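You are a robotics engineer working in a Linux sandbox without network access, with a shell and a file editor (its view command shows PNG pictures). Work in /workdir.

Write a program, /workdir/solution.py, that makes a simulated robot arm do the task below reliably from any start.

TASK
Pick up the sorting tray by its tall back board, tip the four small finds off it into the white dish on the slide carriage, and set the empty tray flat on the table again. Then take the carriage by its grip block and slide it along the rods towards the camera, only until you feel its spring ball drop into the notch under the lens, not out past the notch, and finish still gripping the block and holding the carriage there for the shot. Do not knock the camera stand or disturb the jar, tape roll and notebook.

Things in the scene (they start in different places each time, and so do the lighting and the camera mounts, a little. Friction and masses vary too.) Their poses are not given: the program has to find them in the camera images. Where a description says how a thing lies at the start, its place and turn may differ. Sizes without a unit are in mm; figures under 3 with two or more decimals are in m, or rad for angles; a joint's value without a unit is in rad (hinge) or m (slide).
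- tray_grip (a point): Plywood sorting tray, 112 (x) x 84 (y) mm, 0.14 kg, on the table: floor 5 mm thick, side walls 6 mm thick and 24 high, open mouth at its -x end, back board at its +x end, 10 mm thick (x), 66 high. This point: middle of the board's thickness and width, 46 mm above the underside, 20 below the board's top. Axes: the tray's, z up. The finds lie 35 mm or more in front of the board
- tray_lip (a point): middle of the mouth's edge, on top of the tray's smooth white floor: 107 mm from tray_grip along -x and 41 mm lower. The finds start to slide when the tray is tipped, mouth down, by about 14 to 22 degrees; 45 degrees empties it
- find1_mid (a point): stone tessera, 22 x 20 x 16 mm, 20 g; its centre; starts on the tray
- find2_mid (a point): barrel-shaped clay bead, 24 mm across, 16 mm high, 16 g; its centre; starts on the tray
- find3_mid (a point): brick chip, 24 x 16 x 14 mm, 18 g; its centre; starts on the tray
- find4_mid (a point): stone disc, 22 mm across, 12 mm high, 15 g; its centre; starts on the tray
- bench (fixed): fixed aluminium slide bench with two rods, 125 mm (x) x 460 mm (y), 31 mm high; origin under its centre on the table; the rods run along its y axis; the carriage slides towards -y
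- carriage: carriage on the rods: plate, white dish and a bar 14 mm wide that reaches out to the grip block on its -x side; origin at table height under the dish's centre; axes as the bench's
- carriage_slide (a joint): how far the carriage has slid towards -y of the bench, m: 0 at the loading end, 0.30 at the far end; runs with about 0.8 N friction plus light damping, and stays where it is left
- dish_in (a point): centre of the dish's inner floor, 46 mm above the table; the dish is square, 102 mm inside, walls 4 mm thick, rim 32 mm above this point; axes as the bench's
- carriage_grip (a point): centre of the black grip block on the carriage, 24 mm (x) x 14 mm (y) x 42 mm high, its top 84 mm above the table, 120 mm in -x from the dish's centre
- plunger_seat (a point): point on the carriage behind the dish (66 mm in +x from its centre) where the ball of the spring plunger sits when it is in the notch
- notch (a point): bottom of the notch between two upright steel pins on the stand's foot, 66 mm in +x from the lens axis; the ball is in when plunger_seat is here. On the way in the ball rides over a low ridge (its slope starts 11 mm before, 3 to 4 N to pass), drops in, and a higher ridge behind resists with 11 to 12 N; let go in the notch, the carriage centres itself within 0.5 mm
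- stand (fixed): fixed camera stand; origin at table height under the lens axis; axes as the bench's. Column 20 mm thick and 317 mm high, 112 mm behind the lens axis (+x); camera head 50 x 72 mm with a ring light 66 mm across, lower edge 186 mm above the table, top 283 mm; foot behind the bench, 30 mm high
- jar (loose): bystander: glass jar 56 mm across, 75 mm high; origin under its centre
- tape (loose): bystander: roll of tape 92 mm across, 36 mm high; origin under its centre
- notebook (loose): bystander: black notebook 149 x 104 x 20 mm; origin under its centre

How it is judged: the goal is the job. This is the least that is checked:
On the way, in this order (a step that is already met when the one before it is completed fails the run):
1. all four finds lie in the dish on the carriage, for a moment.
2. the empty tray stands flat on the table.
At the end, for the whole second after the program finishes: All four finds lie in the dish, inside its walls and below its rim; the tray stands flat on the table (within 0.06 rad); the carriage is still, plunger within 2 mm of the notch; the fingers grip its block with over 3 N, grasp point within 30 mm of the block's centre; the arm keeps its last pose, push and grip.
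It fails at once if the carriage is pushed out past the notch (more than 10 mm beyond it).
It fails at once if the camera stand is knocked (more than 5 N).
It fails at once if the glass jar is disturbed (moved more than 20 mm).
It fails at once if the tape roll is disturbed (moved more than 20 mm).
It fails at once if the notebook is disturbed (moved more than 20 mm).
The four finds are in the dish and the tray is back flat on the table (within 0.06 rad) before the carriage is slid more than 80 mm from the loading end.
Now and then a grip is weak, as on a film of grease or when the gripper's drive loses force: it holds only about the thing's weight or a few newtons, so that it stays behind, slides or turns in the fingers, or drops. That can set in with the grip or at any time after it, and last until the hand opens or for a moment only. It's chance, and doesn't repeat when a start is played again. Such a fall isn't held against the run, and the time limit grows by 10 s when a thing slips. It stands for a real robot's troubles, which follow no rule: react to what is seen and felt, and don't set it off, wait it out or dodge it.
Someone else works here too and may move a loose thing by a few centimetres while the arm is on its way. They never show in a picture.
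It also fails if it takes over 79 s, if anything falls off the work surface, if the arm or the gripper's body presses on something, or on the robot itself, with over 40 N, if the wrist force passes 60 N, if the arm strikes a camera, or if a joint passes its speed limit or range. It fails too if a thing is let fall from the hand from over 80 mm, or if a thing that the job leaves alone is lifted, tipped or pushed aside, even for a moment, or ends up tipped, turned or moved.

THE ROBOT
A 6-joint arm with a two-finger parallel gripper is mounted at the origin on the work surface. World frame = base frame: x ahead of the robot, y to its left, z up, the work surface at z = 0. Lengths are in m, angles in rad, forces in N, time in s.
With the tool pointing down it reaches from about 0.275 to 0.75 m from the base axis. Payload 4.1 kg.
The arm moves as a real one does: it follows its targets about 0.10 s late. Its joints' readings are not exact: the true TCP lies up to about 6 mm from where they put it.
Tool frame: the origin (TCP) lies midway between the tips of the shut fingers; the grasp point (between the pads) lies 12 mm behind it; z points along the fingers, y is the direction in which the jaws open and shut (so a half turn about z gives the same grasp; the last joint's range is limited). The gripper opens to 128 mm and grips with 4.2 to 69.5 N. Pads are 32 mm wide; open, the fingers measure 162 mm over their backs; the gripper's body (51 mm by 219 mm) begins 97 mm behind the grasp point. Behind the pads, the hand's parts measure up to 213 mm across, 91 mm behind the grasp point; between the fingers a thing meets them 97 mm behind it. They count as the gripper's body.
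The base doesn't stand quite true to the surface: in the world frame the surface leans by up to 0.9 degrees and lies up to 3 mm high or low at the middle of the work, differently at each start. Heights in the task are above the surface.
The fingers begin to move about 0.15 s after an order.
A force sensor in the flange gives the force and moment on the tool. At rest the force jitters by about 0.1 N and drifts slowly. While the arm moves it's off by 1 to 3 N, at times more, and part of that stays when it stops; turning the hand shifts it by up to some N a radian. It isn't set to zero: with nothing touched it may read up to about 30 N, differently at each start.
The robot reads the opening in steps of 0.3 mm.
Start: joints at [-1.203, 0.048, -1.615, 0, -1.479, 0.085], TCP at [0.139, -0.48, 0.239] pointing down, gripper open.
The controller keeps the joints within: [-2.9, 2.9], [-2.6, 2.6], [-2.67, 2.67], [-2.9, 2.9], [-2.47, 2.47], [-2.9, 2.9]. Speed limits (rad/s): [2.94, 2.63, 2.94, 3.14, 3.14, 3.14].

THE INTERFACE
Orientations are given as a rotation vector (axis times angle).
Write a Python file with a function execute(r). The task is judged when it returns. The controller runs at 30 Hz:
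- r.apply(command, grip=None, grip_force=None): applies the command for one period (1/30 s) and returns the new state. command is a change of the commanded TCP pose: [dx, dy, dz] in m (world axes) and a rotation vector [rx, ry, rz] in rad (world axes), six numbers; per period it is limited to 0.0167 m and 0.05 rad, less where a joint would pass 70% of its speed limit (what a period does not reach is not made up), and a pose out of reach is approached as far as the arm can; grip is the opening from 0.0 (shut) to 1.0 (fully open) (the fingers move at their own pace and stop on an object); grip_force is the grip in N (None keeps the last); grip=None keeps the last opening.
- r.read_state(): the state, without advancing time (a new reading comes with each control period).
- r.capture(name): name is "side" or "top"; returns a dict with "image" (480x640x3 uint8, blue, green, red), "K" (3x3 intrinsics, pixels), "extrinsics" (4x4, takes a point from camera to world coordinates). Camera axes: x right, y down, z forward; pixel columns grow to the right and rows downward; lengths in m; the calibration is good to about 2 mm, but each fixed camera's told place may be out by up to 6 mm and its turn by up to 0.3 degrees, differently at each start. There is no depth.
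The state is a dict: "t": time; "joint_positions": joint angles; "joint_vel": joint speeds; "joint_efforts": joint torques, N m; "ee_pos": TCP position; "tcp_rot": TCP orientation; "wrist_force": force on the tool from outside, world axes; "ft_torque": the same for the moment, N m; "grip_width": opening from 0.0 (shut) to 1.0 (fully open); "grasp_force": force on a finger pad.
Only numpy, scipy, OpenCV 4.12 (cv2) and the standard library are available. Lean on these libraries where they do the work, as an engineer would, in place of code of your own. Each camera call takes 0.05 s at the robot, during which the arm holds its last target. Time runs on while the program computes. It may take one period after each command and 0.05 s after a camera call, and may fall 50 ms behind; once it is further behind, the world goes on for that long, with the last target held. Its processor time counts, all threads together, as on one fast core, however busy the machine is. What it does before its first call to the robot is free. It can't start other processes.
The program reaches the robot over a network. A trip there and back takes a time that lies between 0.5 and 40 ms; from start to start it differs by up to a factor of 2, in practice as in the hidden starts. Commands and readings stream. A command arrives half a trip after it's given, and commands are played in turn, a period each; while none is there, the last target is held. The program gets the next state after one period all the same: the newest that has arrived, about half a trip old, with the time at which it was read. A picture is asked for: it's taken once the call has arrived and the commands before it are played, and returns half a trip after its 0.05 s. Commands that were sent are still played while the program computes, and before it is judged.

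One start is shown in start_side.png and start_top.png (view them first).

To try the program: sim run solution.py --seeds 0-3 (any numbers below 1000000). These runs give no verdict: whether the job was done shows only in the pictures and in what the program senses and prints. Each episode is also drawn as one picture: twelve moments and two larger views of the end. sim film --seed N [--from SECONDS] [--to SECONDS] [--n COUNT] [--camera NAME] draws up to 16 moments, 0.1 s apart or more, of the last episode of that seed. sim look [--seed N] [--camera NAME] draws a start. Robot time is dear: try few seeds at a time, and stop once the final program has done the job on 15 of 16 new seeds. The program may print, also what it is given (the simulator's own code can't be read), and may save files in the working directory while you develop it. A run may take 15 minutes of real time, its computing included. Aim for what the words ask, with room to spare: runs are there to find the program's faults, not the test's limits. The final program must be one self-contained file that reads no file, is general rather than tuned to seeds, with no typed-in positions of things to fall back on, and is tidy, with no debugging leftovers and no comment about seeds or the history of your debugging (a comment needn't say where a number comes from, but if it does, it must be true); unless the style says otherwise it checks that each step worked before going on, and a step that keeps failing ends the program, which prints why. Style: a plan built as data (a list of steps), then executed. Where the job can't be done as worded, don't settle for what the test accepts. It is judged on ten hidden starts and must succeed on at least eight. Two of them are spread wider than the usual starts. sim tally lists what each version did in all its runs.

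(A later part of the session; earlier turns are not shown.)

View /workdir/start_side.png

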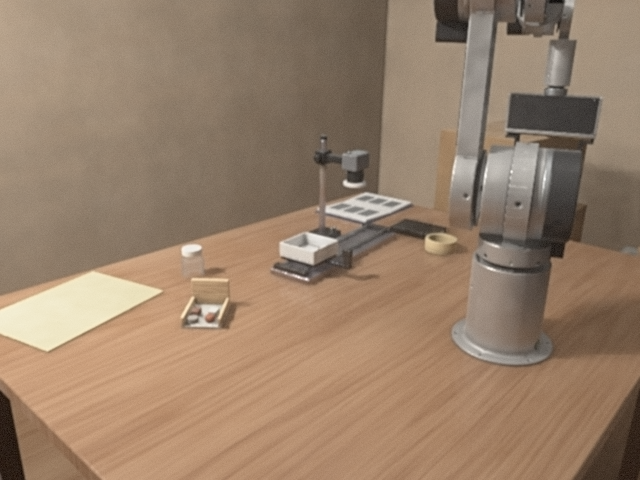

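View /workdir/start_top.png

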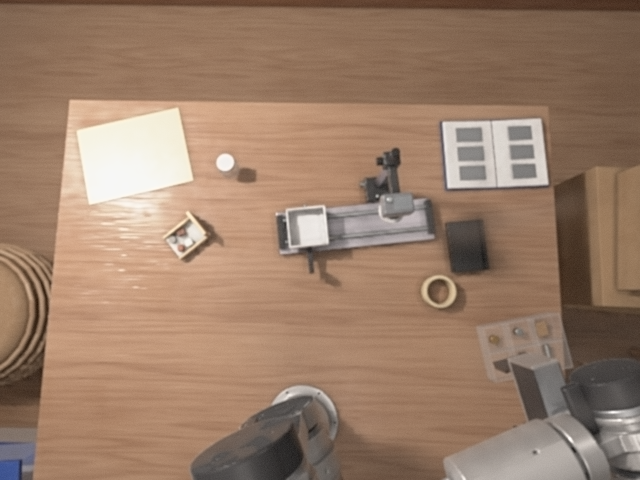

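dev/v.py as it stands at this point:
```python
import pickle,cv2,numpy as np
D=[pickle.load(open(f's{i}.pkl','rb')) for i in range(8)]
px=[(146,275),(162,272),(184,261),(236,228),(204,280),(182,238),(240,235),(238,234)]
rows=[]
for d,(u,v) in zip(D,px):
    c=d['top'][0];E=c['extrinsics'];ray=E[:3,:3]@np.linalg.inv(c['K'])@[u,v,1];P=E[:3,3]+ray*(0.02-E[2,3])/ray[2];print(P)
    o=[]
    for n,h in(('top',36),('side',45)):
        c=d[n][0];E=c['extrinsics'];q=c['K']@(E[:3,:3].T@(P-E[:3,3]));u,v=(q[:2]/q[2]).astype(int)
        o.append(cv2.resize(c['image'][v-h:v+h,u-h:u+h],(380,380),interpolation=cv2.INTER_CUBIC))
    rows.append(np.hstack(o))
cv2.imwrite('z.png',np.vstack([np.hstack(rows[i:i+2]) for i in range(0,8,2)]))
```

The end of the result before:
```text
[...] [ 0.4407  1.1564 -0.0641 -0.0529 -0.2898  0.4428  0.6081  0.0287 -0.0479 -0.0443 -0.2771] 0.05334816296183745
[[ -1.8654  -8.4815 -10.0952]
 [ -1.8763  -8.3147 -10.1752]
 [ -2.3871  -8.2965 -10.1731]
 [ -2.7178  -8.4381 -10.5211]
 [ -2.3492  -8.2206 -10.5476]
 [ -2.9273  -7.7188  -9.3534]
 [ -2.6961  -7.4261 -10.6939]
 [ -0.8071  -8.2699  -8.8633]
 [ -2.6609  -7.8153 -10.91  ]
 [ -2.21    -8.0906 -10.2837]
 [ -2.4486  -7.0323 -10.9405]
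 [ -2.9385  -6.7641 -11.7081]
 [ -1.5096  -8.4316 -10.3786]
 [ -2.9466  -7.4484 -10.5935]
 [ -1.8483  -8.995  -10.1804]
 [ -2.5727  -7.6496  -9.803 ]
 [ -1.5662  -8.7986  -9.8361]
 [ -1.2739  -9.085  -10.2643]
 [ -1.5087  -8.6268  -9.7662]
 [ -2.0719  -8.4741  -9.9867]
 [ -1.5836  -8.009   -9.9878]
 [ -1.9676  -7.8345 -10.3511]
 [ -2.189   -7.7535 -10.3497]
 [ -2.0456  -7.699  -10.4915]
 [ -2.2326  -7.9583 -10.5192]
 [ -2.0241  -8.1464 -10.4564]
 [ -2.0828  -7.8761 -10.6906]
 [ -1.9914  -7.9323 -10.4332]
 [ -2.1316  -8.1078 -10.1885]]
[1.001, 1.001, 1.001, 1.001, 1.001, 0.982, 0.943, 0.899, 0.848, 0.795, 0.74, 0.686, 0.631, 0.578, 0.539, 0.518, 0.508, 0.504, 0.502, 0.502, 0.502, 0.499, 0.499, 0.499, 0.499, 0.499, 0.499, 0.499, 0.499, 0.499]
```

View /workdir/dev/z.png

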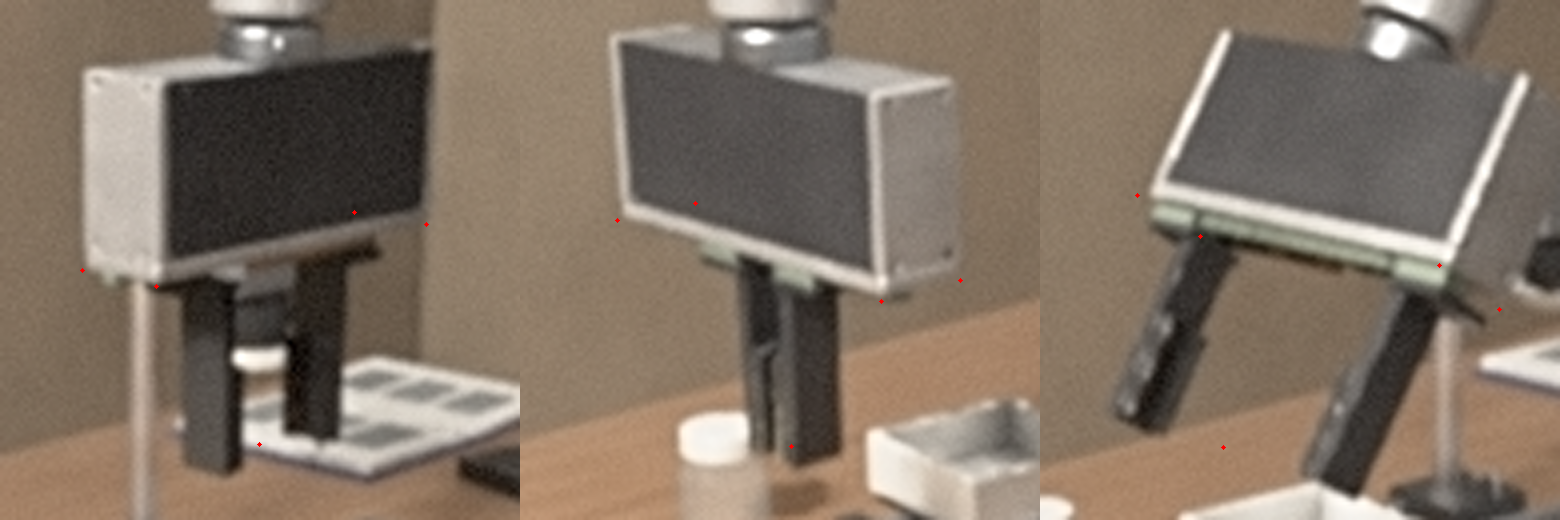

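```bash
cd /workdir/dev
cat > v.py <<'E'
import pickle,cv2,numpy as np
rows=[]
for i in (0,1,3,5,6):
    d=pickle.load(open(f's{i}.pkl','rb'));o=[]
    for n in('top','side'):
        L=np.log(cv2.GaussianBlur(d[n][0]['image'].astype(np.float32),(0,0),.7)+4)
        y=2*L[...,1]-L[...,0]-L[...,2];s=L[...,2]-L[...,0]
        print(i,n,np.median(y[300:400,150:400]),np.median(s[300:400,150:400]))
        y-=s*np.median(y[300:400,150:400])/np.median(s[300:400,150:400])
        sl=np.s_[160:320,100:300] if n=='top' else np.s_[210:370,150:350]
        o+=[np.clip(128+y*600,0,255)[sl],np.clip(s*300,0,255)[sl]]
    rows.append(np.hstack(o))
cv2.imwrite('z.png',cv2.resize(np.vstack(rows).astype(np.uint8),None,fx=2,fy=2))
E
python3 v.py
```

View /workdir/dev/z.png

```text
0 top 0.0006453991 0.45719504
0 side 0.016534328 0.49846983
1 top 0.008390188 0.46902776
1 side 0.019388914 0.44423795
3 top -0.008875132 0.4372313
3 side 0.019417763 0.47623348
5 top -0.061382055 0.4418893
5 side -0.016776085 0.46752858
6 top -0.020601273 0.43336797
6 side 0.0034775734 0.50682116
```

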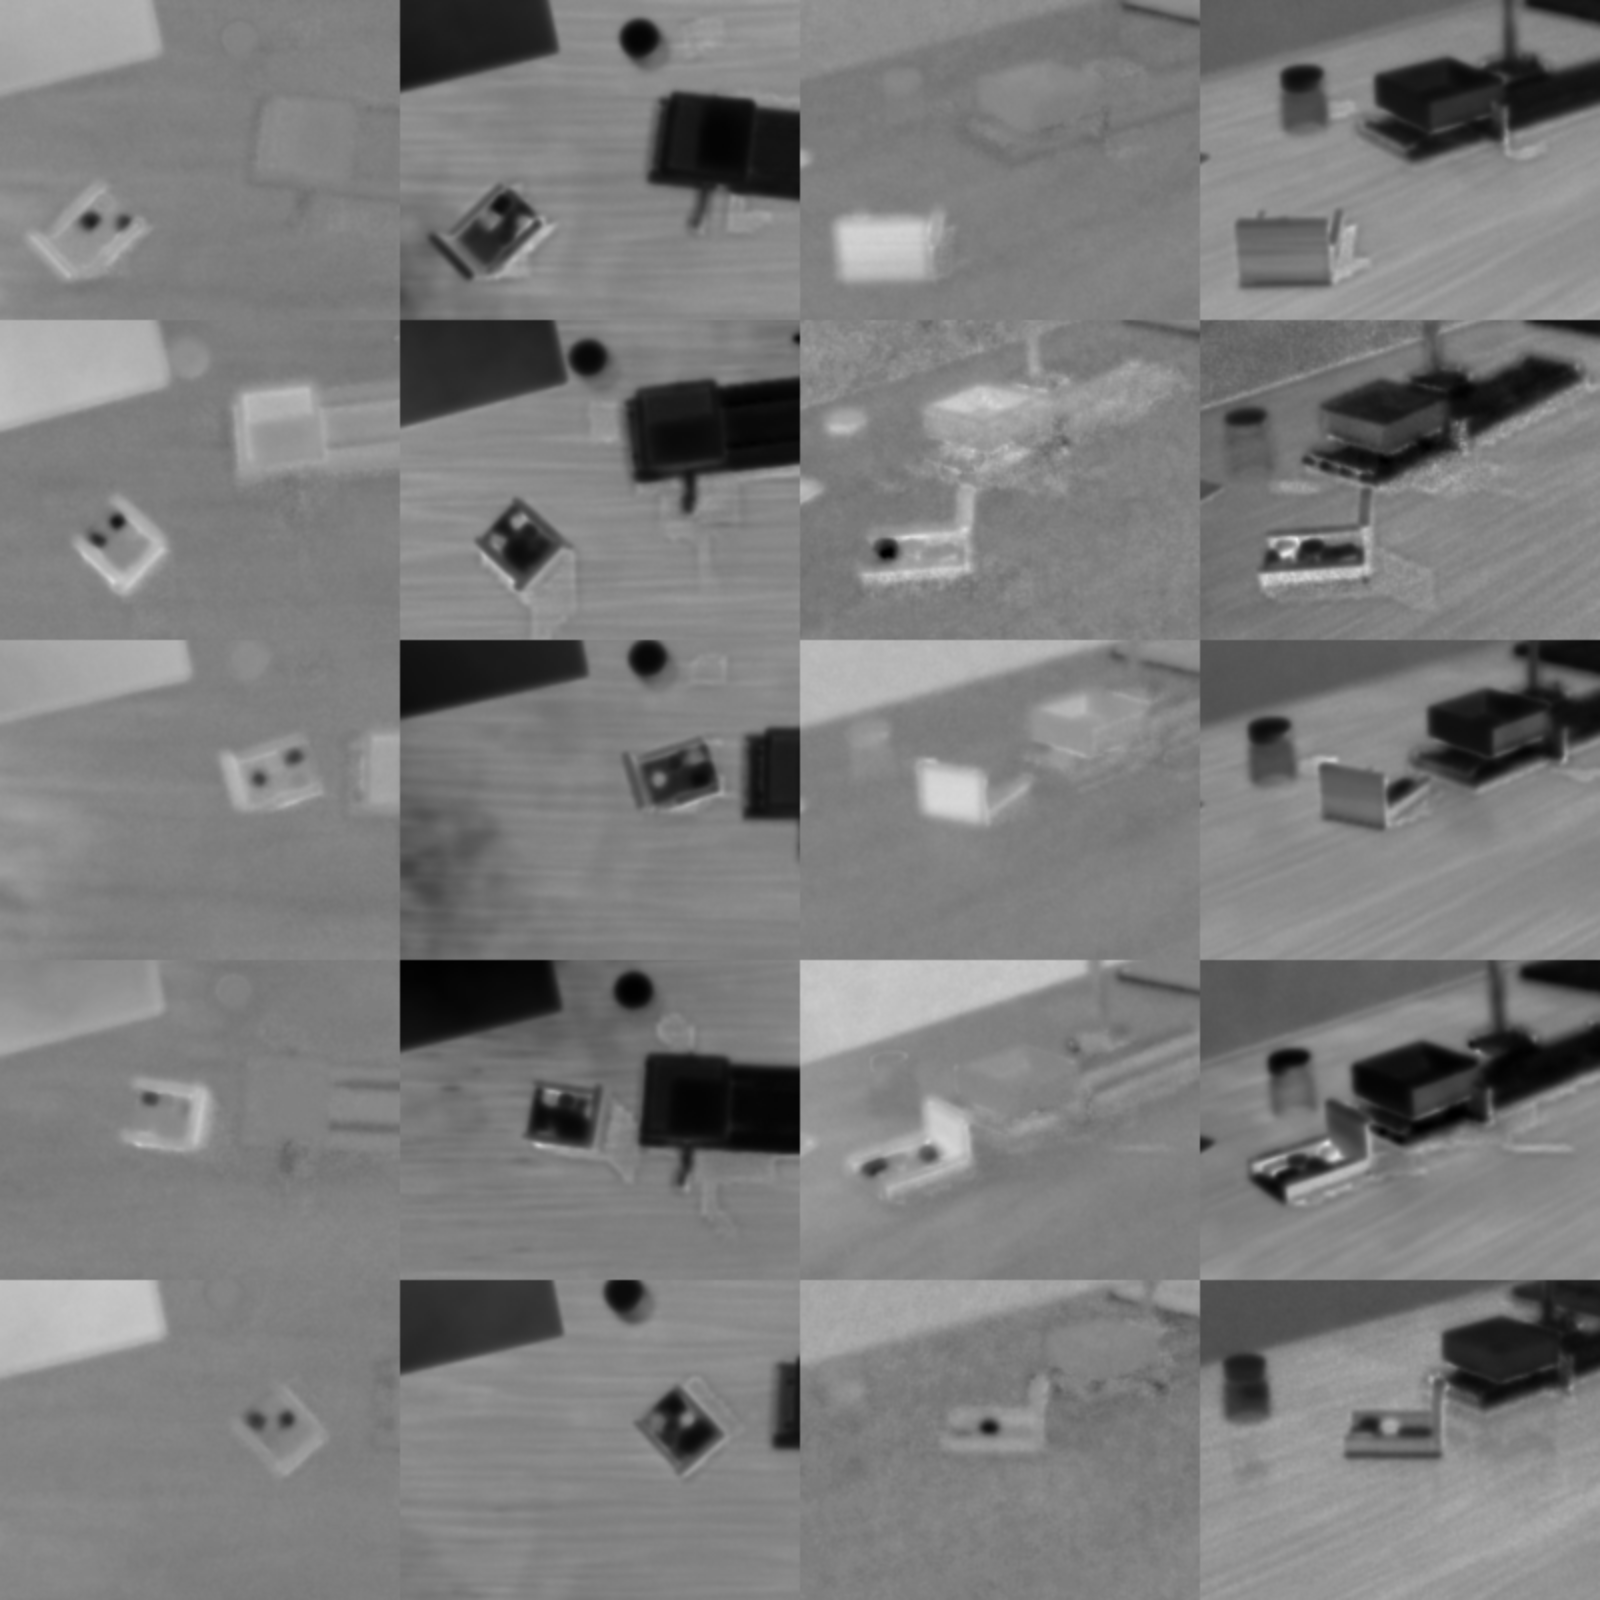

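```bash
cd /workdir/dev
cat > p1.py <<'E'
"""Tip the finds from the sorting tray into the dish, then slide the carriage into its notch.

Things are found by fitting box models to both camera pictures, the cameras being
registered to the robot by fitting the hand in the same way. The notch is found by feel.
The job is the list PLAN at the end of the file. Lengths are in m unless stated.
"""
from collections import namedtuple

import cv2
import numpy as np
from scipy.spatial.transform import Rotation

cv2.setNumThreads(1)


class StepFailed(Exception):
    """A step did not work; `resume` names the step to go on from (default: the same one)."""

    def __init__(self, why, resume=None):
        super().__init__(why)
        self.resume = resume


# ---------------------------------------------------------------- geometry

def pose(x=0.0, y=0.0, z=0.0, yaw=0.0, pitch=0.0, roll=0.0):
    T = np.eye(4)
    T[:3, :3] = Rotation.from_euler("ZYX", [yaw, pitch, roll]).as_matrix()
    T[:3, 3] = x, y, z
    return T


def shifted(T, offset):
    T = T.copy()
    T[:3, 3] += offset
    return T


def raised(T, height):
    return shifted(T, [0, 0, height])


def at_height(T, z):
    return raised(T, z - T[2, 3])


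def transform(T, points):
    return np.asarray(points) @ T[:3, :3].T + T[:3, 3]


def yaw_of(T):
    return np.arctan2(T[1, 0], T[0, 0])


def tilt_of(T):
    return np.arccos(np.clip(T[2, 2], -1, 1))


def wrap(angle):
    return (angle + np.pi) % (2 * np.pi) - np.pi


def difference(A, B):
    """Shift and rotation vector, in world axes, that take pose A to pose B."""
    turn = Rotation.from_matrix(B[:3, :3] @ A[:3, :3].T).as_rotvec()
    return np.r_[B[:3, 3] - A[:3, 3], turn]


def displaced(T, changes):
    """The poses that result from applying each row of `changes` (see `difference`) to T."""
    out = np.tile(T, (len(changes), 1, 1))
    out[:, :3, :3] = Rotation.from_rotvec(changes[:, 3:]).as_matrix() @ T[:3, :3]
    out[:, :3, 3] += changes[:, :3]
    return out


inv = np.linalg.inv
norm = np.linalg.norm


# ---------------------------------------------------------------- models

PLAIN, WOOD, NEUTRAL = range(3)


class Model:
    """A rigid thing made of boxes (x0, x1, y0, y1, z0, z1 in mm, colour), sampled on edges and faces."""

    def __init__(self, boxes, spacing):
        limits = np.array([b[:6] for b in boxes], float).reshape(-1, 3, 2) / 1000
        self.low, self.high = limits[..., 0], limits[..., 1]
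        edges, tangents, faces, colours = [], [], [], []
        for ends, box in zip(limits, boxes):
            ticks = []
            for a, b in ends:
                n = max(1, round((b - a) / spacing))
                ticks.append(a + (b - a) * (np.arange(n) + 0.5) / n)
            for axis in range(3):
                along = self._grid([ticks[k] if k == axis else ends[k] for k in range(3)])
                across = self._grid([ends[k] if k == axis else ticks[k] for k in range(3)])
                edges += along
                tangents += [np.eye(3)[axis]] * len(along)
                faces += across
                colours += [box[6]] * len(across)
        self.edges, self.tangents = np.array(edges), np.array(tangents)
        self.faces, self.colours = np.array(faces), np.array(colours)

    @staticmethod
    def _grid(axes):
        return list(np.stack(np.meshgrid(*axes), -1).reshape(-1, 3))

    def hides(self, points, eye):
        """Which points have a box between them and the eye (all in the model's frame)."""
        ray = (eye - points)[:, None] + 1e-12
        a = (self.low + 2e-4 - points[:, None]) / ray
        b = (self.high - 2e-4 - points[:, None]) / ray
        enter, leave = np.minimum(a, b).max(-1), np.maximum(a, b).min(-1)
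        return ((enter < leave) & (leave > 0)).any(-1)

    def distance(self, points):
        """Distance of points (in the model's frame) from the nearest box."""
        p = np.asarray(points)[..., None, :]
        return norm(np.maximum(np.maximum(self.low - p, p - self.high), 0), axis=-1).min(-1)


# The tray's frame lies under the middle of its floor, the hand's at the TCP.
TRAY = Model([(-56, 56, -42, 42, 0, 5, NEUTRAL), (46, 56, -42, 42, 5, 66, WOOD),
              (-56, 46, -42, -36, 5, 24, WOOD), (-56, 46, 36, 42, 5, 24, WOOD)], 0.009)
BENCH = Model([(-62.5, 62.5, -230, 230, 0, 12, NEUTRAL),
               (-50, 50, -230, -214, 12, 31, NEUTRAL), (-50, 50, 214, 230, 12, 31, NEUTRAL)], 0.016)
CARRIAGE = Model([(-55, -51, -55, 55, 42, 78, NEUTRAL), (51, 55, -55, 55, 42, 78, NEUTRAL),
                  (-55, 55, -55, -51, 42, 78, NEUTRAL), (-55, 55, 51, 55, 42, 78, NEUTRAL),
                  (-51, 51, -51, 51, 42, 46, NEUTRAL), (-132, -55, -7, 7, 34, 42, NEUTRAL),
                  (-132, -108, -7, 7, 42, 84, NEUTRAL)], 0.012)
STAND = Model([(-25, 25, -36, 36, 235, 279, NEUTRAL), (25, 98, -10, 10, 246, 268, NEUTRAL),
               (103, 121, -9, 9, 30, 317, PLAIN)], 0.012)
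HAND_BODY = (-25.5, 25.5, -109.5, 109.5, -220, -115, PLAIN)


def hand_model(opening):
    half = 500 * opening
    return Model([HAND_BODY, (-16, 16, half, half + 17, -103, 0, NEUTRAL),
                  (-16, 16, -half - 17, -half, -103, 0, NEUTRAL)], 0.012)


# ---------------------------------------------------------------- vision

def blur(image, sigma):
    return cv2.GaussianBlur(image, (0, 0), sigma)


def sample(image, pixels):
    """Bilinear lookup at pixels of shape (rows, columns, 2)."""
    return cv2.remap(image, pixels.astype(np.float32), None, cv2.INTER_LINEAR)


class View:
    """One picture with its camera, and maps of edges and of colours that shadows hardly change."""

    def __init__(self, shot, correction=np.zeros(3)):
        self.K = np.array(shot["K"])
        self.camera = shifted(np.array(shot["extrinsics"]), correction)
        self.image = blur(np.asarray(shot["image"], np.float32), 0.6)
        blue, green, red = cv2.split(cv2.log(self.image + 4))
        warmth, yellow = red - blue, 2 * green - red - blue
        x, y = np.meshgrid(np.linspace(0.3, 0.7, 20), np.linspace(-0.1, 0.5, 20))
        table = self.project(np.dstack([x, y, 0 * x]))
        warmth /= np.median(sample(warmth, table))
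        self.yellow = yellow - warmth * np.median(sample(yellow, table))
        self.grey = np.clip((0.9 - warmth) / 0.5, 0, 1)
        light = cv2.cvtColor(self.image, cv2.COLOR_BGR2GRAY)
        self.light = light / np.median(sample(light, table))

        # Edge direction is kept as a doubled angle, so that an edge's polarity does not matter.
        xx = yy = xy = 0
        for channel in (self.light, 0.3 * warmth, 1.2 * blur(self.yellow, 0.7)):
            gx = cv2.Scharr(channel, -1, 1, 0, scale=1 / 32)
            gy = cv2.Scharr(channel, -1, 0, 1, scale=1 / 32)
            xx, yy, xy = xx + gx * gx, yy + gy * gy, xy + gx * gy
        size = np.sqrt(xx + yy) + 1e-6
        gain = 1 / (size * (size + 0.1))
        self.fine = cv2.merge([(xx - yy) * gain, 2 * xy * gain, np.clip(self.yellow / 0.1, 0, 1), self.grey])
        self.coarse = blur(self.fine, 1.3)

    @property
    def eye(self):
        return self.camera[:3, 3]

    @property
    def projection(self):
        return self.K @ inv(self.camera)[:3]

    def project(self, points):
        p = transform(self.projection, points)
        return p[..., :2] / p[..., 2:]


class Match:
    """Scores poses of a model near T by how well its visible edges and colours agree with the views."""

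    def __init__(self, model, T, views, occluders=()):
        self.parts = []
        for view in views:
            def visible(points):
                seen = ~model.hides(points, transform(inv(T), view.eye))
                for other, place in occluders:
                    back = inv(place)
                    seen[seen] = ~other.hides(transform(back @ T, points[seen]), transform(back, view.eye))
                return seen

            e = visible(model.edges)
            f = visible(model.faces) & (model.colours != PLAIN)
            if e.sum() < 8:
                continue
            f = np.flatnonzero(f)[::1 + f.sum() // 120]
            points = np.vstack([model.edges[e] + 0.002 * model.tangents[e], model.edges[e], model.faces[f]])
            self.parts.append((view, np.c_[points, np.ones(len(points))].T.astype(np.float32),
                               e.sum(), model.colours[f] == WOOD))

    def __call__(self, poses, coarse=False):
        total, count = np.zeros(len(poses)), 1e-9
        for view, points, n, wood in self.parts:
            p = (view.projection @ poses).astype(np.float32) @ points
            u, v = p[:, 0] / p[:, 2], p[:, 1] / p[:, 2]
            du, dv = u[:, :n] - u[:, n:2 * n], v[:, :n] - v[:, n:2 * n]
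            seen = cv2.remap(view.coarse if coarse else view.fine, u[:, n:], v[:, n:], cv2.INTER_LINEAR)
            edge = (seen[:, :n, 0] * (dv * dv - du * du) - seen[:, :n, 1] * 2 * du * dv) / (du * du + dv * dv + 1e-3)
            colour = seen[:, n:, 2] @ wood + 0.5 * seen[:, n:, 3] @ ~wood
            total += np.maximum(edge, 0.3 * edge).sum(1) + 0.35 * n * colour / max(len(wood), 1)
            count += n
        return total / count


def fit(model, T, views, spread, occluders=(), rounds=10, axes=np.eye(3)):
    """Refine a pose by the cross-entropy method; `spread` is the doubt in shift (along `axes`) and turn."""
    match = Match(model, T, views, occluders)
    rng = np.random.default_rng(0)
    spread = np.array(spread, float)
    mean, covariance = np.zeros(6), np.eye(6)

    def poses(draws):
        changes = draws * spread
        changes[:, :3] = changes[:, :3] @ axes.T
        return displaced(T, changes)

    for k in range(rounds):
        draws = rng.multivariate_normal(mean, covariance, 100, method="cholesky")
        draws[0] = mean
        best = draws[np.argsort(-match(poses(draws), coarse=k < rounds // 4))[:14]]
        covariance = 0.25 * covariance + 0.75 * (best - mean).T @ (best - mean) / len(best)
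        mean = best.mean(0)
    result = poses(mean[None])
    return result[0], match(result)[0]


CELL = 0.004
GRID = np.dstack(np.meshgrid(np.arange(0.12, 0.88, CELL), np.arange(-0.62, 0.68, CELL), indexing="ij"))


def from_above(view, image, z):
    """An image resampled on the horizontal GRID at height z."""
    return sample(image, view.project(np.dstack([GRID, np.full(GRID.shape[:2], z)])))


def contrast(plan, half_x, half_y, rim, yaw=0.0, rounded=False):
    """Mean of a plan view over a rectangle (or ellipse) less its mean over a rim around it."""
    n = int((np.hypot(half_x, half_y) + 1.5 * rim) / CELL)
    x, y = np.mgrid[-n:n + 1, -n:n + 1] * CELL
    a, b = x * np.cos(yaw) + y * np.sin(yaw), y * np.cos(yaw) - x * np.sin(yaw)

    def within(extra):
        return norm([a / (half_x + extra), b / (half_y + extra)], 2 if rounded else np.inf, axis=0) <= 1

    inner, ring = within(0), within(rim) & ~within(0)
    return cv2.filter2D(plan, -1, inner / inner.sum() - ring / ring.sum())


def peaks(plan, count, apart):
    """The highest points of a plan view as (xy, value)."""
    plan, found = plan.copy(), []
    for _ in range(count):
        cell = np.unravel_index(plan.argmax(), plan.shape)
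        found.append((GRID[cell], plan[cell]))
        plan[norm(GRID - GRID[cell], axis=-1) < apart] = -np.inf
    return found


def along_rods(model, bench, views, low, high):
    """The best place for a model between two offsets along the bench."""
    places = np.array([shifted(bench, bench[:3, 1] * y) for y in np.arange(low, high, 0.002)])
    scores = np.concatenate([Match(model, part[len(part) // 2], views)(part, coarse=True)
                             for part in np.array_split(places, 4)])
    return places[scores.argmax()]


def find_bench(top):
    """Poses of bench, carriage and stand from the top view, and the lowest of their scores."""
    grey = from_above(top, top.grey, 0.02)
    guesses = [(*peaks(contrast(grey, 0.0625, 0.23, 0.03, yaw), 1, 0)[0], yaw) for yaw in np.arange(-0.8, 0.81, 0.08)]
    xy, _, yaw = max(guesses, key=lambda g: g[1])
    bench, _ = fit(BENCH, pose(*xy, 0, yaw), [top], [0.006, 0.01, 0, 0, 0, 0.04])
    carriage, a = fit(CARRIAGE, along_rods(CARRIAGE, bench, [top], 0.03, 0.18), [top], [0.003, 0.003, 0, 0, 0, 0])
    stand, b = fit(STAND, along_rods(STAND, bench, [top], -0.17, 0.05), [top], [0.003, 0.003, 0, 0, 0, 0])
    bench, c = fit(BENCH, bench, [top], [0.002, 0.002, 0, 0, 0, 0.01], [(CARRIAGE, carriage), (STAND, stand)])
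    return bench, carriage, stand, min(a, b, c)


def search_tray(views, spots, reach, occluders):
    """The best upright tray, at any turn, within `reach` of one of the spots."""
    steps = np.arange(-reach, reach + 1e-6, 0.006)
    changes = np.array([[x, y, 0, 0, 0, 0] for x in steps for y in steps])
    guesses = []
    for spot in spots:
        for yaw in np.arange(24) * np.pi / 12:
            T = pose(*spot, yaw)
            poses = displaced(T, changes)
            scores = Match(TRAY, T, views, occluders)(poses, coarse=True)
            guesses.append((poses[scores.argmax()], scores.max()))
    guesses.sort(key=lambda g: -g[1])
    fits = [fit(TRAY, T, views, [0.004, 0.004, 0.003, 0, 0, 0.1], occluders, 8) for T, _ in guesses[:5]]
    return fit(TRAY, max(fits, key=lambda f: f[1])[0], views, [0.002, 0.002, 0.002, 0, 0, 0.03], occluders)


def tray_spots(top, bench):
    """Places off the bench that look like a tray: plywood-coloured, with a pale floor and many edges."""
    looks = top.fine[..., 2] + 0.5 * top.grey + norm(top.fine[..., :2], axis=-1)
    plan = contrast(from_above(top, looks, 0.02), 0.055, 0.055, 0.04, rounded=True)
    plan[BENCH.distance(transform(inv(bench), np.dstack([GRID, 0 * plan]))) < 0.035] = -np.inf
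    return [np.r_[xy, bench[2, 3]] for xy, _ in peaks(plan, 4, 0.08)]


def find_jar(top, bench, tray):
    """Place of the jar, by its white lid; None if it cannot be seen."""
    lid = from_above(top, top.grey * np.minimum(top.light, 1.5), bench[2, 3] + 0.075)
    plan = contrast(lid, 0.026, 0.026, 0.014, rounded=True)
    plan[BENCH.distance(transform(inv(bench), np.dstack([GRID, 0 * plan]))) < 0.025] = -np.inf
    plan[norm(GRID - tray[:2, 3], axis=-1) < 0.065] = -np.inf
    xy, value = peaks(plan, 1, 0)[0]
    return xy if value > 0.5 else None


def register(view, model, T, doubt, occluders=()):
    """Shift a view's camera across its line of sight so that it shows the model at T; returns the score."""
    sight = (T[:3, 3] - view.eye) / norm(T[:3, 3] - view.eye)
    right = np.cross(view.camera[:3, 1], sight)
    right /= norm(right)
    axes = np.c_[right, np.cross(sight, right), sight]
    seen, score = fit(model, T, [view], [doubt, doubt, 0, 0, 0, 0], occluders, 8, axes)
    view.camera = shifted(view.camera, T[:3, 3] - seen[:3, 3])
    return score
E
cat > dr.py <<'E'
import cv2,numpy as np
from p1 import transform,inv
def draw(view,items,c,h,size=380,w=None):
    w=w or h
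    u,v=view.project(np.array(c)).astype(int);s=size/(2*h)
    im=cv2.getRectSubPix(view.image,(2*w,2*h),(float(u)-.5,float(v)-.5));im=np.clip(im*150/np.median(im),0,255).astype(np.uint8)
    im=cv2.resize(im,(int(size*w/h),size),interpolation=cv2.INTER_CUBIC)
    for m,T in items:
        e=m.edges[~m.hides(m.edges,transform(inv(T),view.eye))]
        for p in view.project(transform(T,e)): cv2.circle(im,tuple(((p-[u-w,v-h]+.5)*s).astype(int).tolist()),1,(255,0,0),-1)
    return im
E
cat > t1.py <<'E'
from p1 import *;from dr import draw
import pickle,time
np.set_printoptions(precision=4,suppress=True,linewidth=150)
rows=[];r2=[]
for i in range(8):
    d=pickle.load(open(f's{i}.pkl','rb'));t0=time.process_time()
    top,side=View(d['top'][0]),View(d['side'][0]);t1=time.process_time()
    b,c,s,sc=find_bench(top);t2=time.process_time();e=side.eye.copy()
    rs=register(side,CARRIAGE,c,.008)
    sp=tray_spots(top,b);T,ts=search_tray([top,side],sp,.024,[]);t3=time.process_time()
    print(i,b[:2,3],round(yaw_of(b),3),(inv(b)@c)[:2,3],(inv(b)@s)[:2,3],np.array([sc,rs,ts]),side.eye-e,T[:3,3],np.argmin([norm(p-T[:3,3]) for p in sp]),find_jar(top,b,T),np.diff([t0,t1,t2,t3]))
    rows.append(np.hstack([draw(v,[(TRAY,T)],T[:3,3]+[0,0,.02],38) for v in(top,side)]))
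    r2.append(np.hstack([draw(v,[(BENCH,b),(CARRIAGE,c),(STAND,s)],b[:3,3]+[0,0,.1],85,700,100) for v in(top,side)]))
cv2.imwrite('z.png',np.vstack([np.hstack(rows[i:i+2]) for i in range(0,8,2)]));cv2.imwrite('y.png',np.vstack([r2[0],r2[6]]))
E
OMP_NUM_THREADS=1 python3 t1.py
```

View /workdir/dev/z.png

View /workdir/dev/y.png

```text
0 [ 0.537 -0.03 ] -0.12 [0.0011 0.1423] [ 0.0035 -0.0685] [0.3726 0.5995 0.6175] [0.0056 0.003  0.005 ] [0.4312 0.4246 0.0047] 1 [0.7   0.212] [0.0375 0.1114 0.2109]
1 [0.6165 0.0249] 0.108 [0.0044 0.1455] [ 0.0076 -0.0841] [0.4718 0.4837 0.5433] [0.0053 0.0043 0.0031] [0.4434 0.4062 0.0029] 1 [0.704 0.3  ] [0.0317 0.1076 0.2056]
2 [ 0.5747 -0.0238] -0.1 [0.0008 0.1507] [-0.0076 -0.08  ] [0.4195 0.607  0.5558] [-0.0009  0.0004 -0.0021] [ 0.4661  0.3235 -0.0015] 1 [0.756 0.256] [0.0199 0.1068 0.1989]
3 [ 0.5477 -0.1337] 0.019 [0.0016 0.1352] [-0.0015 -0.086 ] [0.3556 0.5567 0.5438] [-0.0017 -0.0008 -0.0016] [0.5426 0.2013 0.0006] 1 [0.704 0.236] [0.0175 0.1077 0.1985]
4 [0.5689 0.0184] -0.104 [0.0015 0.1324] [ 0.0013 -0.0834] [0.3216 0.5709 0.6144] [0.0032 0.0019 0.0026] [0.4091 0.2868 0.0017] 1 [0.716 0.312] [0.015  0.106  0.2001]
5 [ 0.5373 -0.0095] -0.059 [0.0025 0.156 ] [ 0.0039 -0.0941] [0.3703 0.513  0.5921] [-0.0005 -0.     -0.0009] [ 0.5326  0.3268 -0.0016] 1 [0.704 0.22 ] [0.0174 0.1076 0.2017]
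6 [ 0.5803 -0.2052] -0.026 [0.0037 0.1383] [ 0.0017 -0.0755] [0.3549 0.5367 0.5402] [-0.0027  0.0004 -0.0055] [0.546  0.1603 0.0012] 2 [0.736 0.24 ] [0.0151 0.1076 0.2026]
7 [ 0.6194 -0.1649] -0.066 [0.004  0.1317] [-0.001  -0.0692] [0.3774 0.5828 0.5526] [-0.0017 -0.002   0.0004] [0.5418 0.1934 0.0013] 1 [0.688 0.204] [0.0141 0.1072 0.2017]
```

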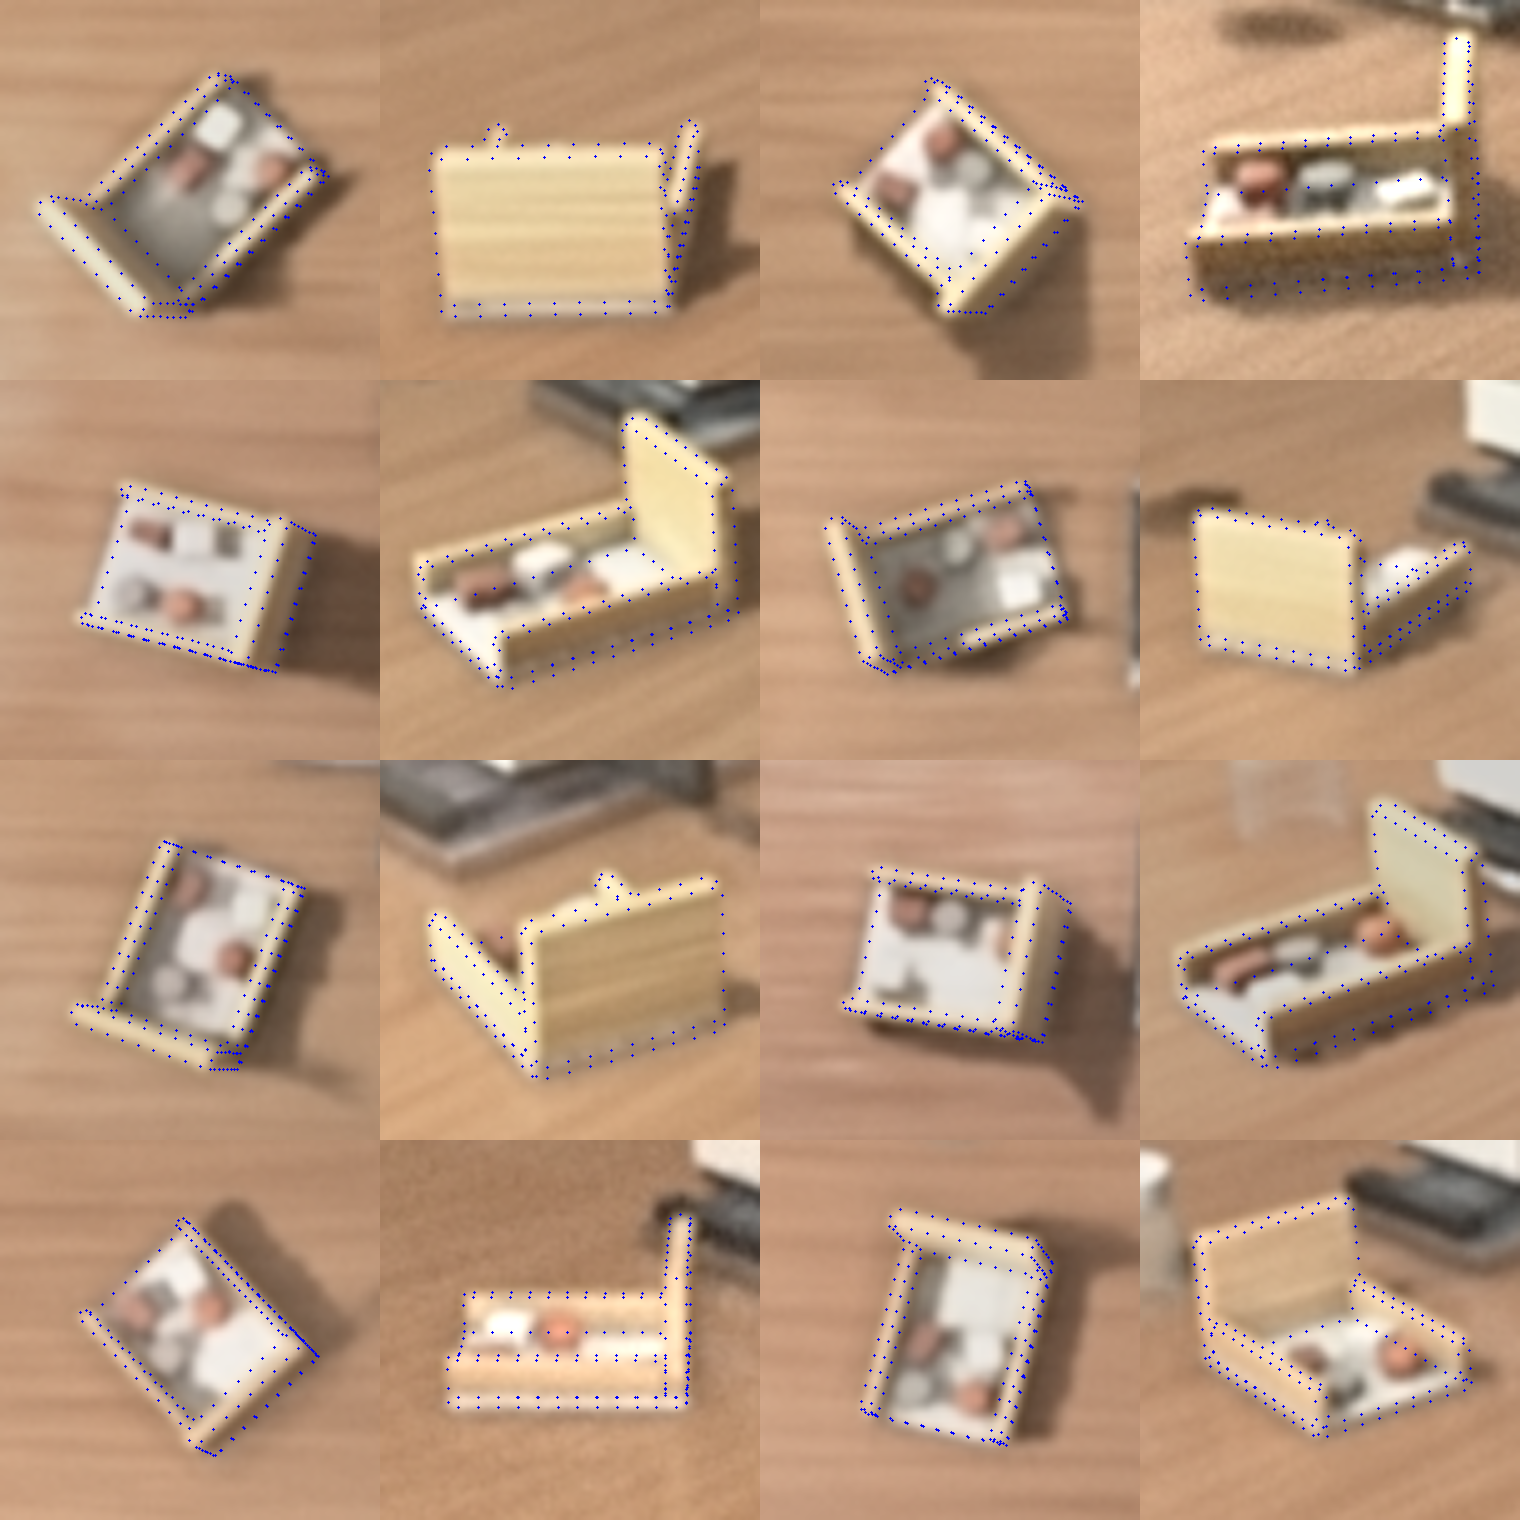

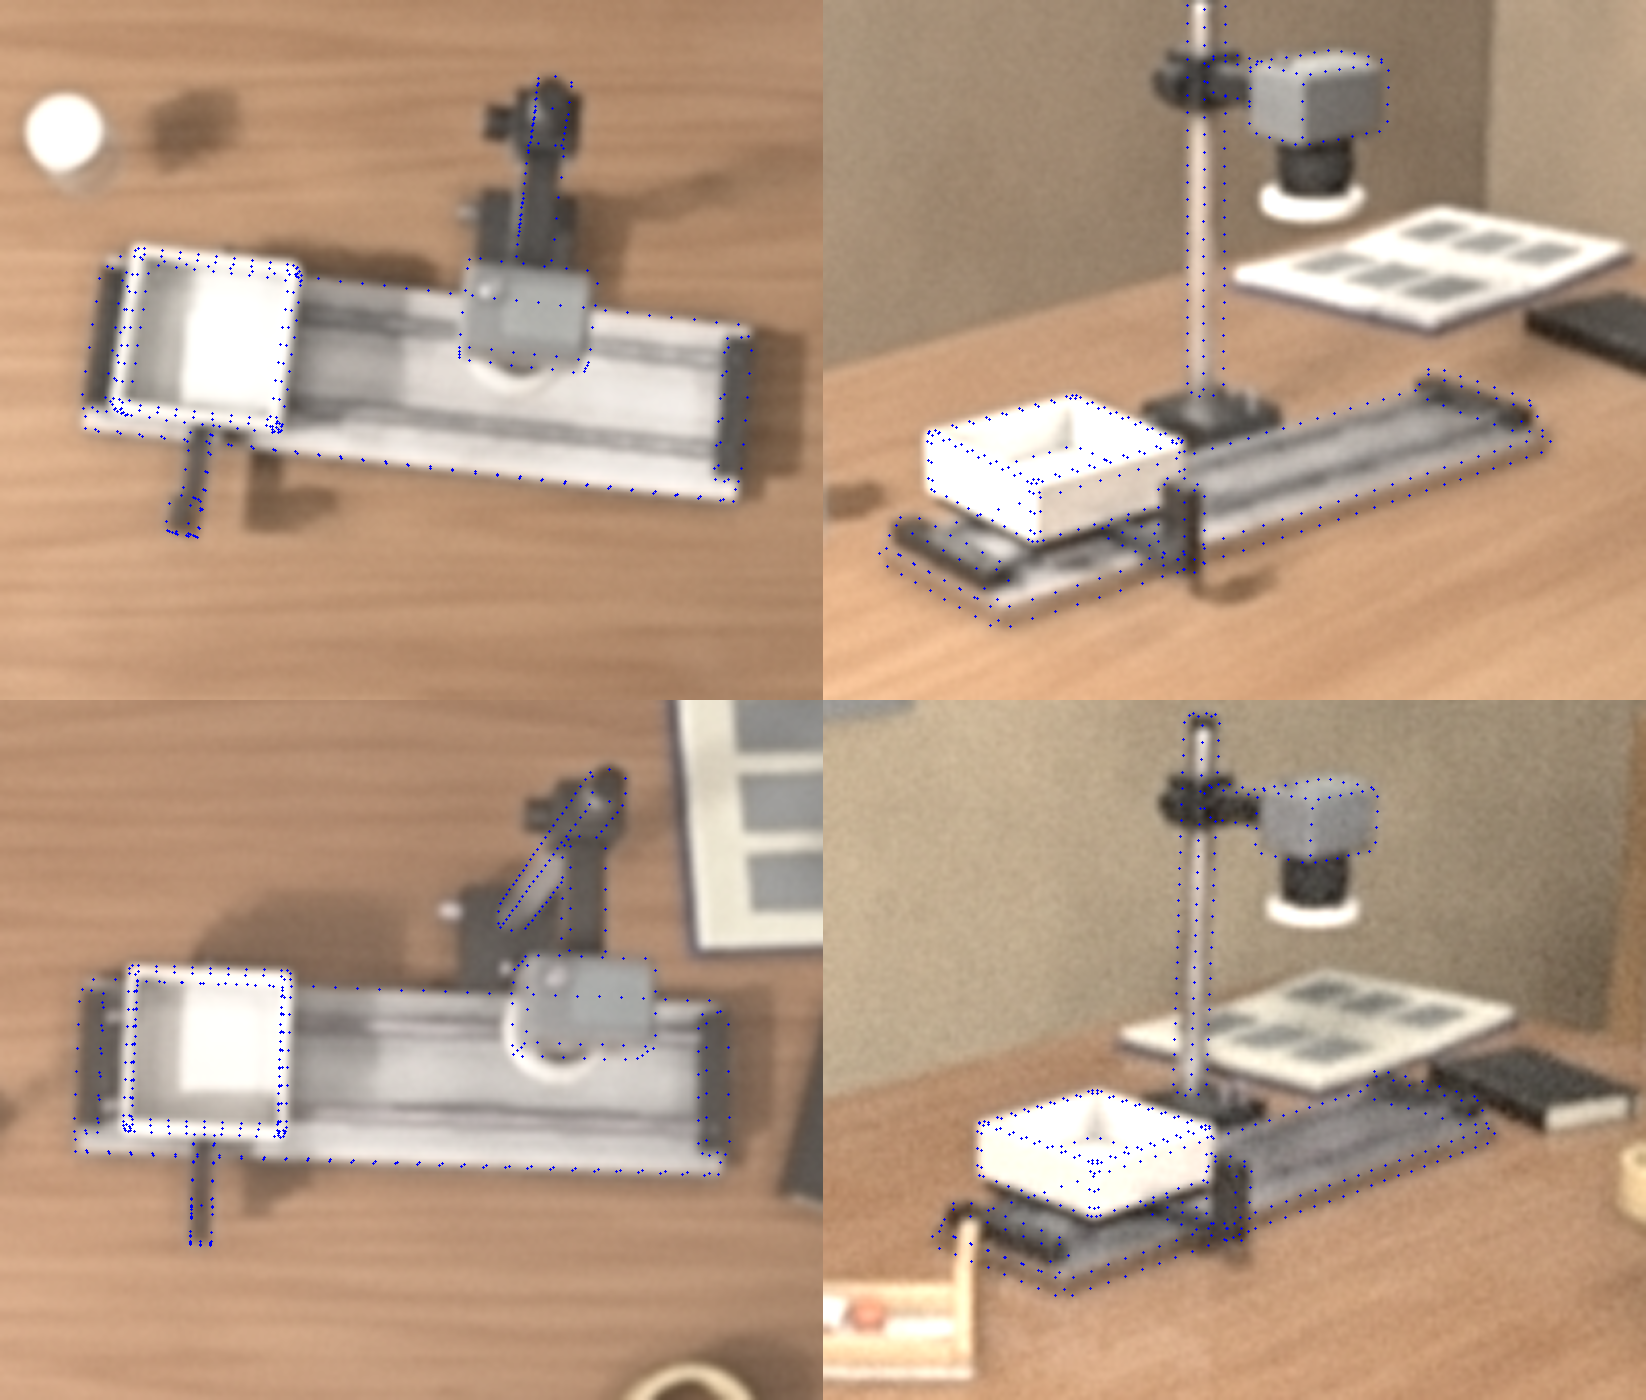

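```bash
cd /workdir/dev
cat > t2.py <<'E'
from p1 import *;from dr import draw
import pickle,time
np.set_printoptions(precision=4,suppress=True,linewidth=150)
def descend(mk,p,data,spread,it=4):
    p=np.array(p,float)
    def sc(p,upd=False):
        m=mk(p);t=0
        for d in data:
            T,s=fit(m,d[1],d[0],spread,rounds=6 if not upd else 12);t+=s
            if upd:d[1]=T
        return t/len(data)
    for st in (3,2,1,1)[:it]:
        sc(p,True);b=sc(p)
        for k in range(len(p)):
            for sg in(1,-1):
                q=p.copy();q[k]+=sg*st;s=sc(q)
                if s>b:b,p=s,q;break
        print(p,b)
B=[];S=[];C=[]
for i in range(8):
    d=pickle.load(open(f's{i}.pkl','rb'))
    top,side=View(d['top'][0]),View(d['side'][0])
    b,c,s,sc=find_bench(top);register(side,CARRIAGE,c,.008);B.append([[top,side],b]);S.append([[top,side],s]);C.append([[top,side],c])
descend(lambda p:Model([(-62.5,62.5,-230,230,0,p[0],2),(-p[1],p[1],-p[2],-p[3],p[0],31,2),(-p[1],p[1],p[3],p[2],p[0],31,2)],.016),[12,50,228,214],B,[.001,.001,.001,.003,0,.003])
descend(lambda p:Model([(-25,25,-36,36,p[0],279,2),(25,98,-p[1],p[1],p[2],p[3],2),(112-p[4],112+p[4],-p[4],p[4],30,317,0)],.012),[235,10,246,268,8],S,[.001,.001,.001,0,0,0])
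for b,s,c in zip(B,S,C):
    c[1]=fit(CARRIAGE,c[1],c[0],[.001]*3+[0]*3)[0];print((inv(b[1])@s[1])[:3,3],(inv(b[1])@c[1])[:3,3],b[1][2,1])
L,I=pickle.load(open('kin.pkl','rb'));H=[]
def tcp(s):
    T=np.eye(4);T[:3,:3]=Rotation.from_rotvec(s['tcp_rot']).as_matrix();T[:3,3]=s['ee_pos'];return T
for k in (2,3,4,5):
    s,t,c=I[k];H.append([[View(t),View(c)],tcp(s)])
descend(lambda p:Model([(-p[0],p[0],-p[1],p[1],p[2],p[3],0),(-p[4],p[4],5.2,5.2+p[5],-103,0,2),(-p[4],p[4],-5.2-p[5],-5.2,-103,0,2)],.012),[25.5,109.5,-220,-115,16,17],H,[.002,.002,.002,0,0,0])
for k,h in zip((2,3,4,5),H):print(h[1][:3,3]-I[k][0]['ee_pos'])
E
OMP_NUM_THREADS=1 python3 t2.py
```

```text
[ 15.  47. 228. 214.] 0.5271008097576283
[ 15.  47. 226. 212.] 0.5300663991042486
[ 16.  48. 227. 213.] 0.5304629629554476
[ 17.  48. 227. 213.] 0.5305415400115484
[235.   7. 243. 268.   8.] 0.39839538221947995
[237.   9. 243. 270.   6.] 0.4050884074216479
[237.   9. 242. 271.   7.] 0.40585796059684676
[237.   9. 243. 272.   7.] 0.40580623075952477
[ 0.0036 -0.0677  0.0014] [0.0015 0.1431 0.0018] 0.008145736561706432
[ 0.0113 -0.0848  0.0002] [0.0036 0.1443 0.0006] -0.0025345885382630213
[ 0.0034 -0.0766  0.002 ] [-0.0004  0.1526  0.0026] 0.011363101496191403
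[-0.002  -0.0832  0.0031] [0.0019 0.1361 0.0006] 0.0038739177481720184
[ 0.0014 -0.0826  0.0016] [0.0015 0.1334 0.0006] -0.00043083383387055885
[ 0.0052 -0.0895  0.0022] [ 0.0034  0.1581 -0.0054] 0.04549499541986918
[ 0.0041 -0.0748  0.001 ] [0.0035 0.1385 0.0013] 0.004036598600606845
[-0.0018 -0.0673  0.0033] [ 0.0048  0.1319 -0.0001] 0.01388243928137491
[  22.5  106.5 -217.  -118.    19.    17. ] 0.4287869269632147
[  24.5  108.5 -215.  -118.    17.    17. ] 0.4452990784459776
[  24.5  109.5 -214.  -117.    16.    16. ] 0.45033275298782033
[  24.5  109.5 -213.  -116.    17.    16. ] 0.4553453404398138
[ 0.0066  0.0017 -0.0041]
[ 0.0055 -0.0012 -0.0063]
[-0.0008 -0.0008 -0.0059]
[ 0.0056  0.002  -0.0046]
```

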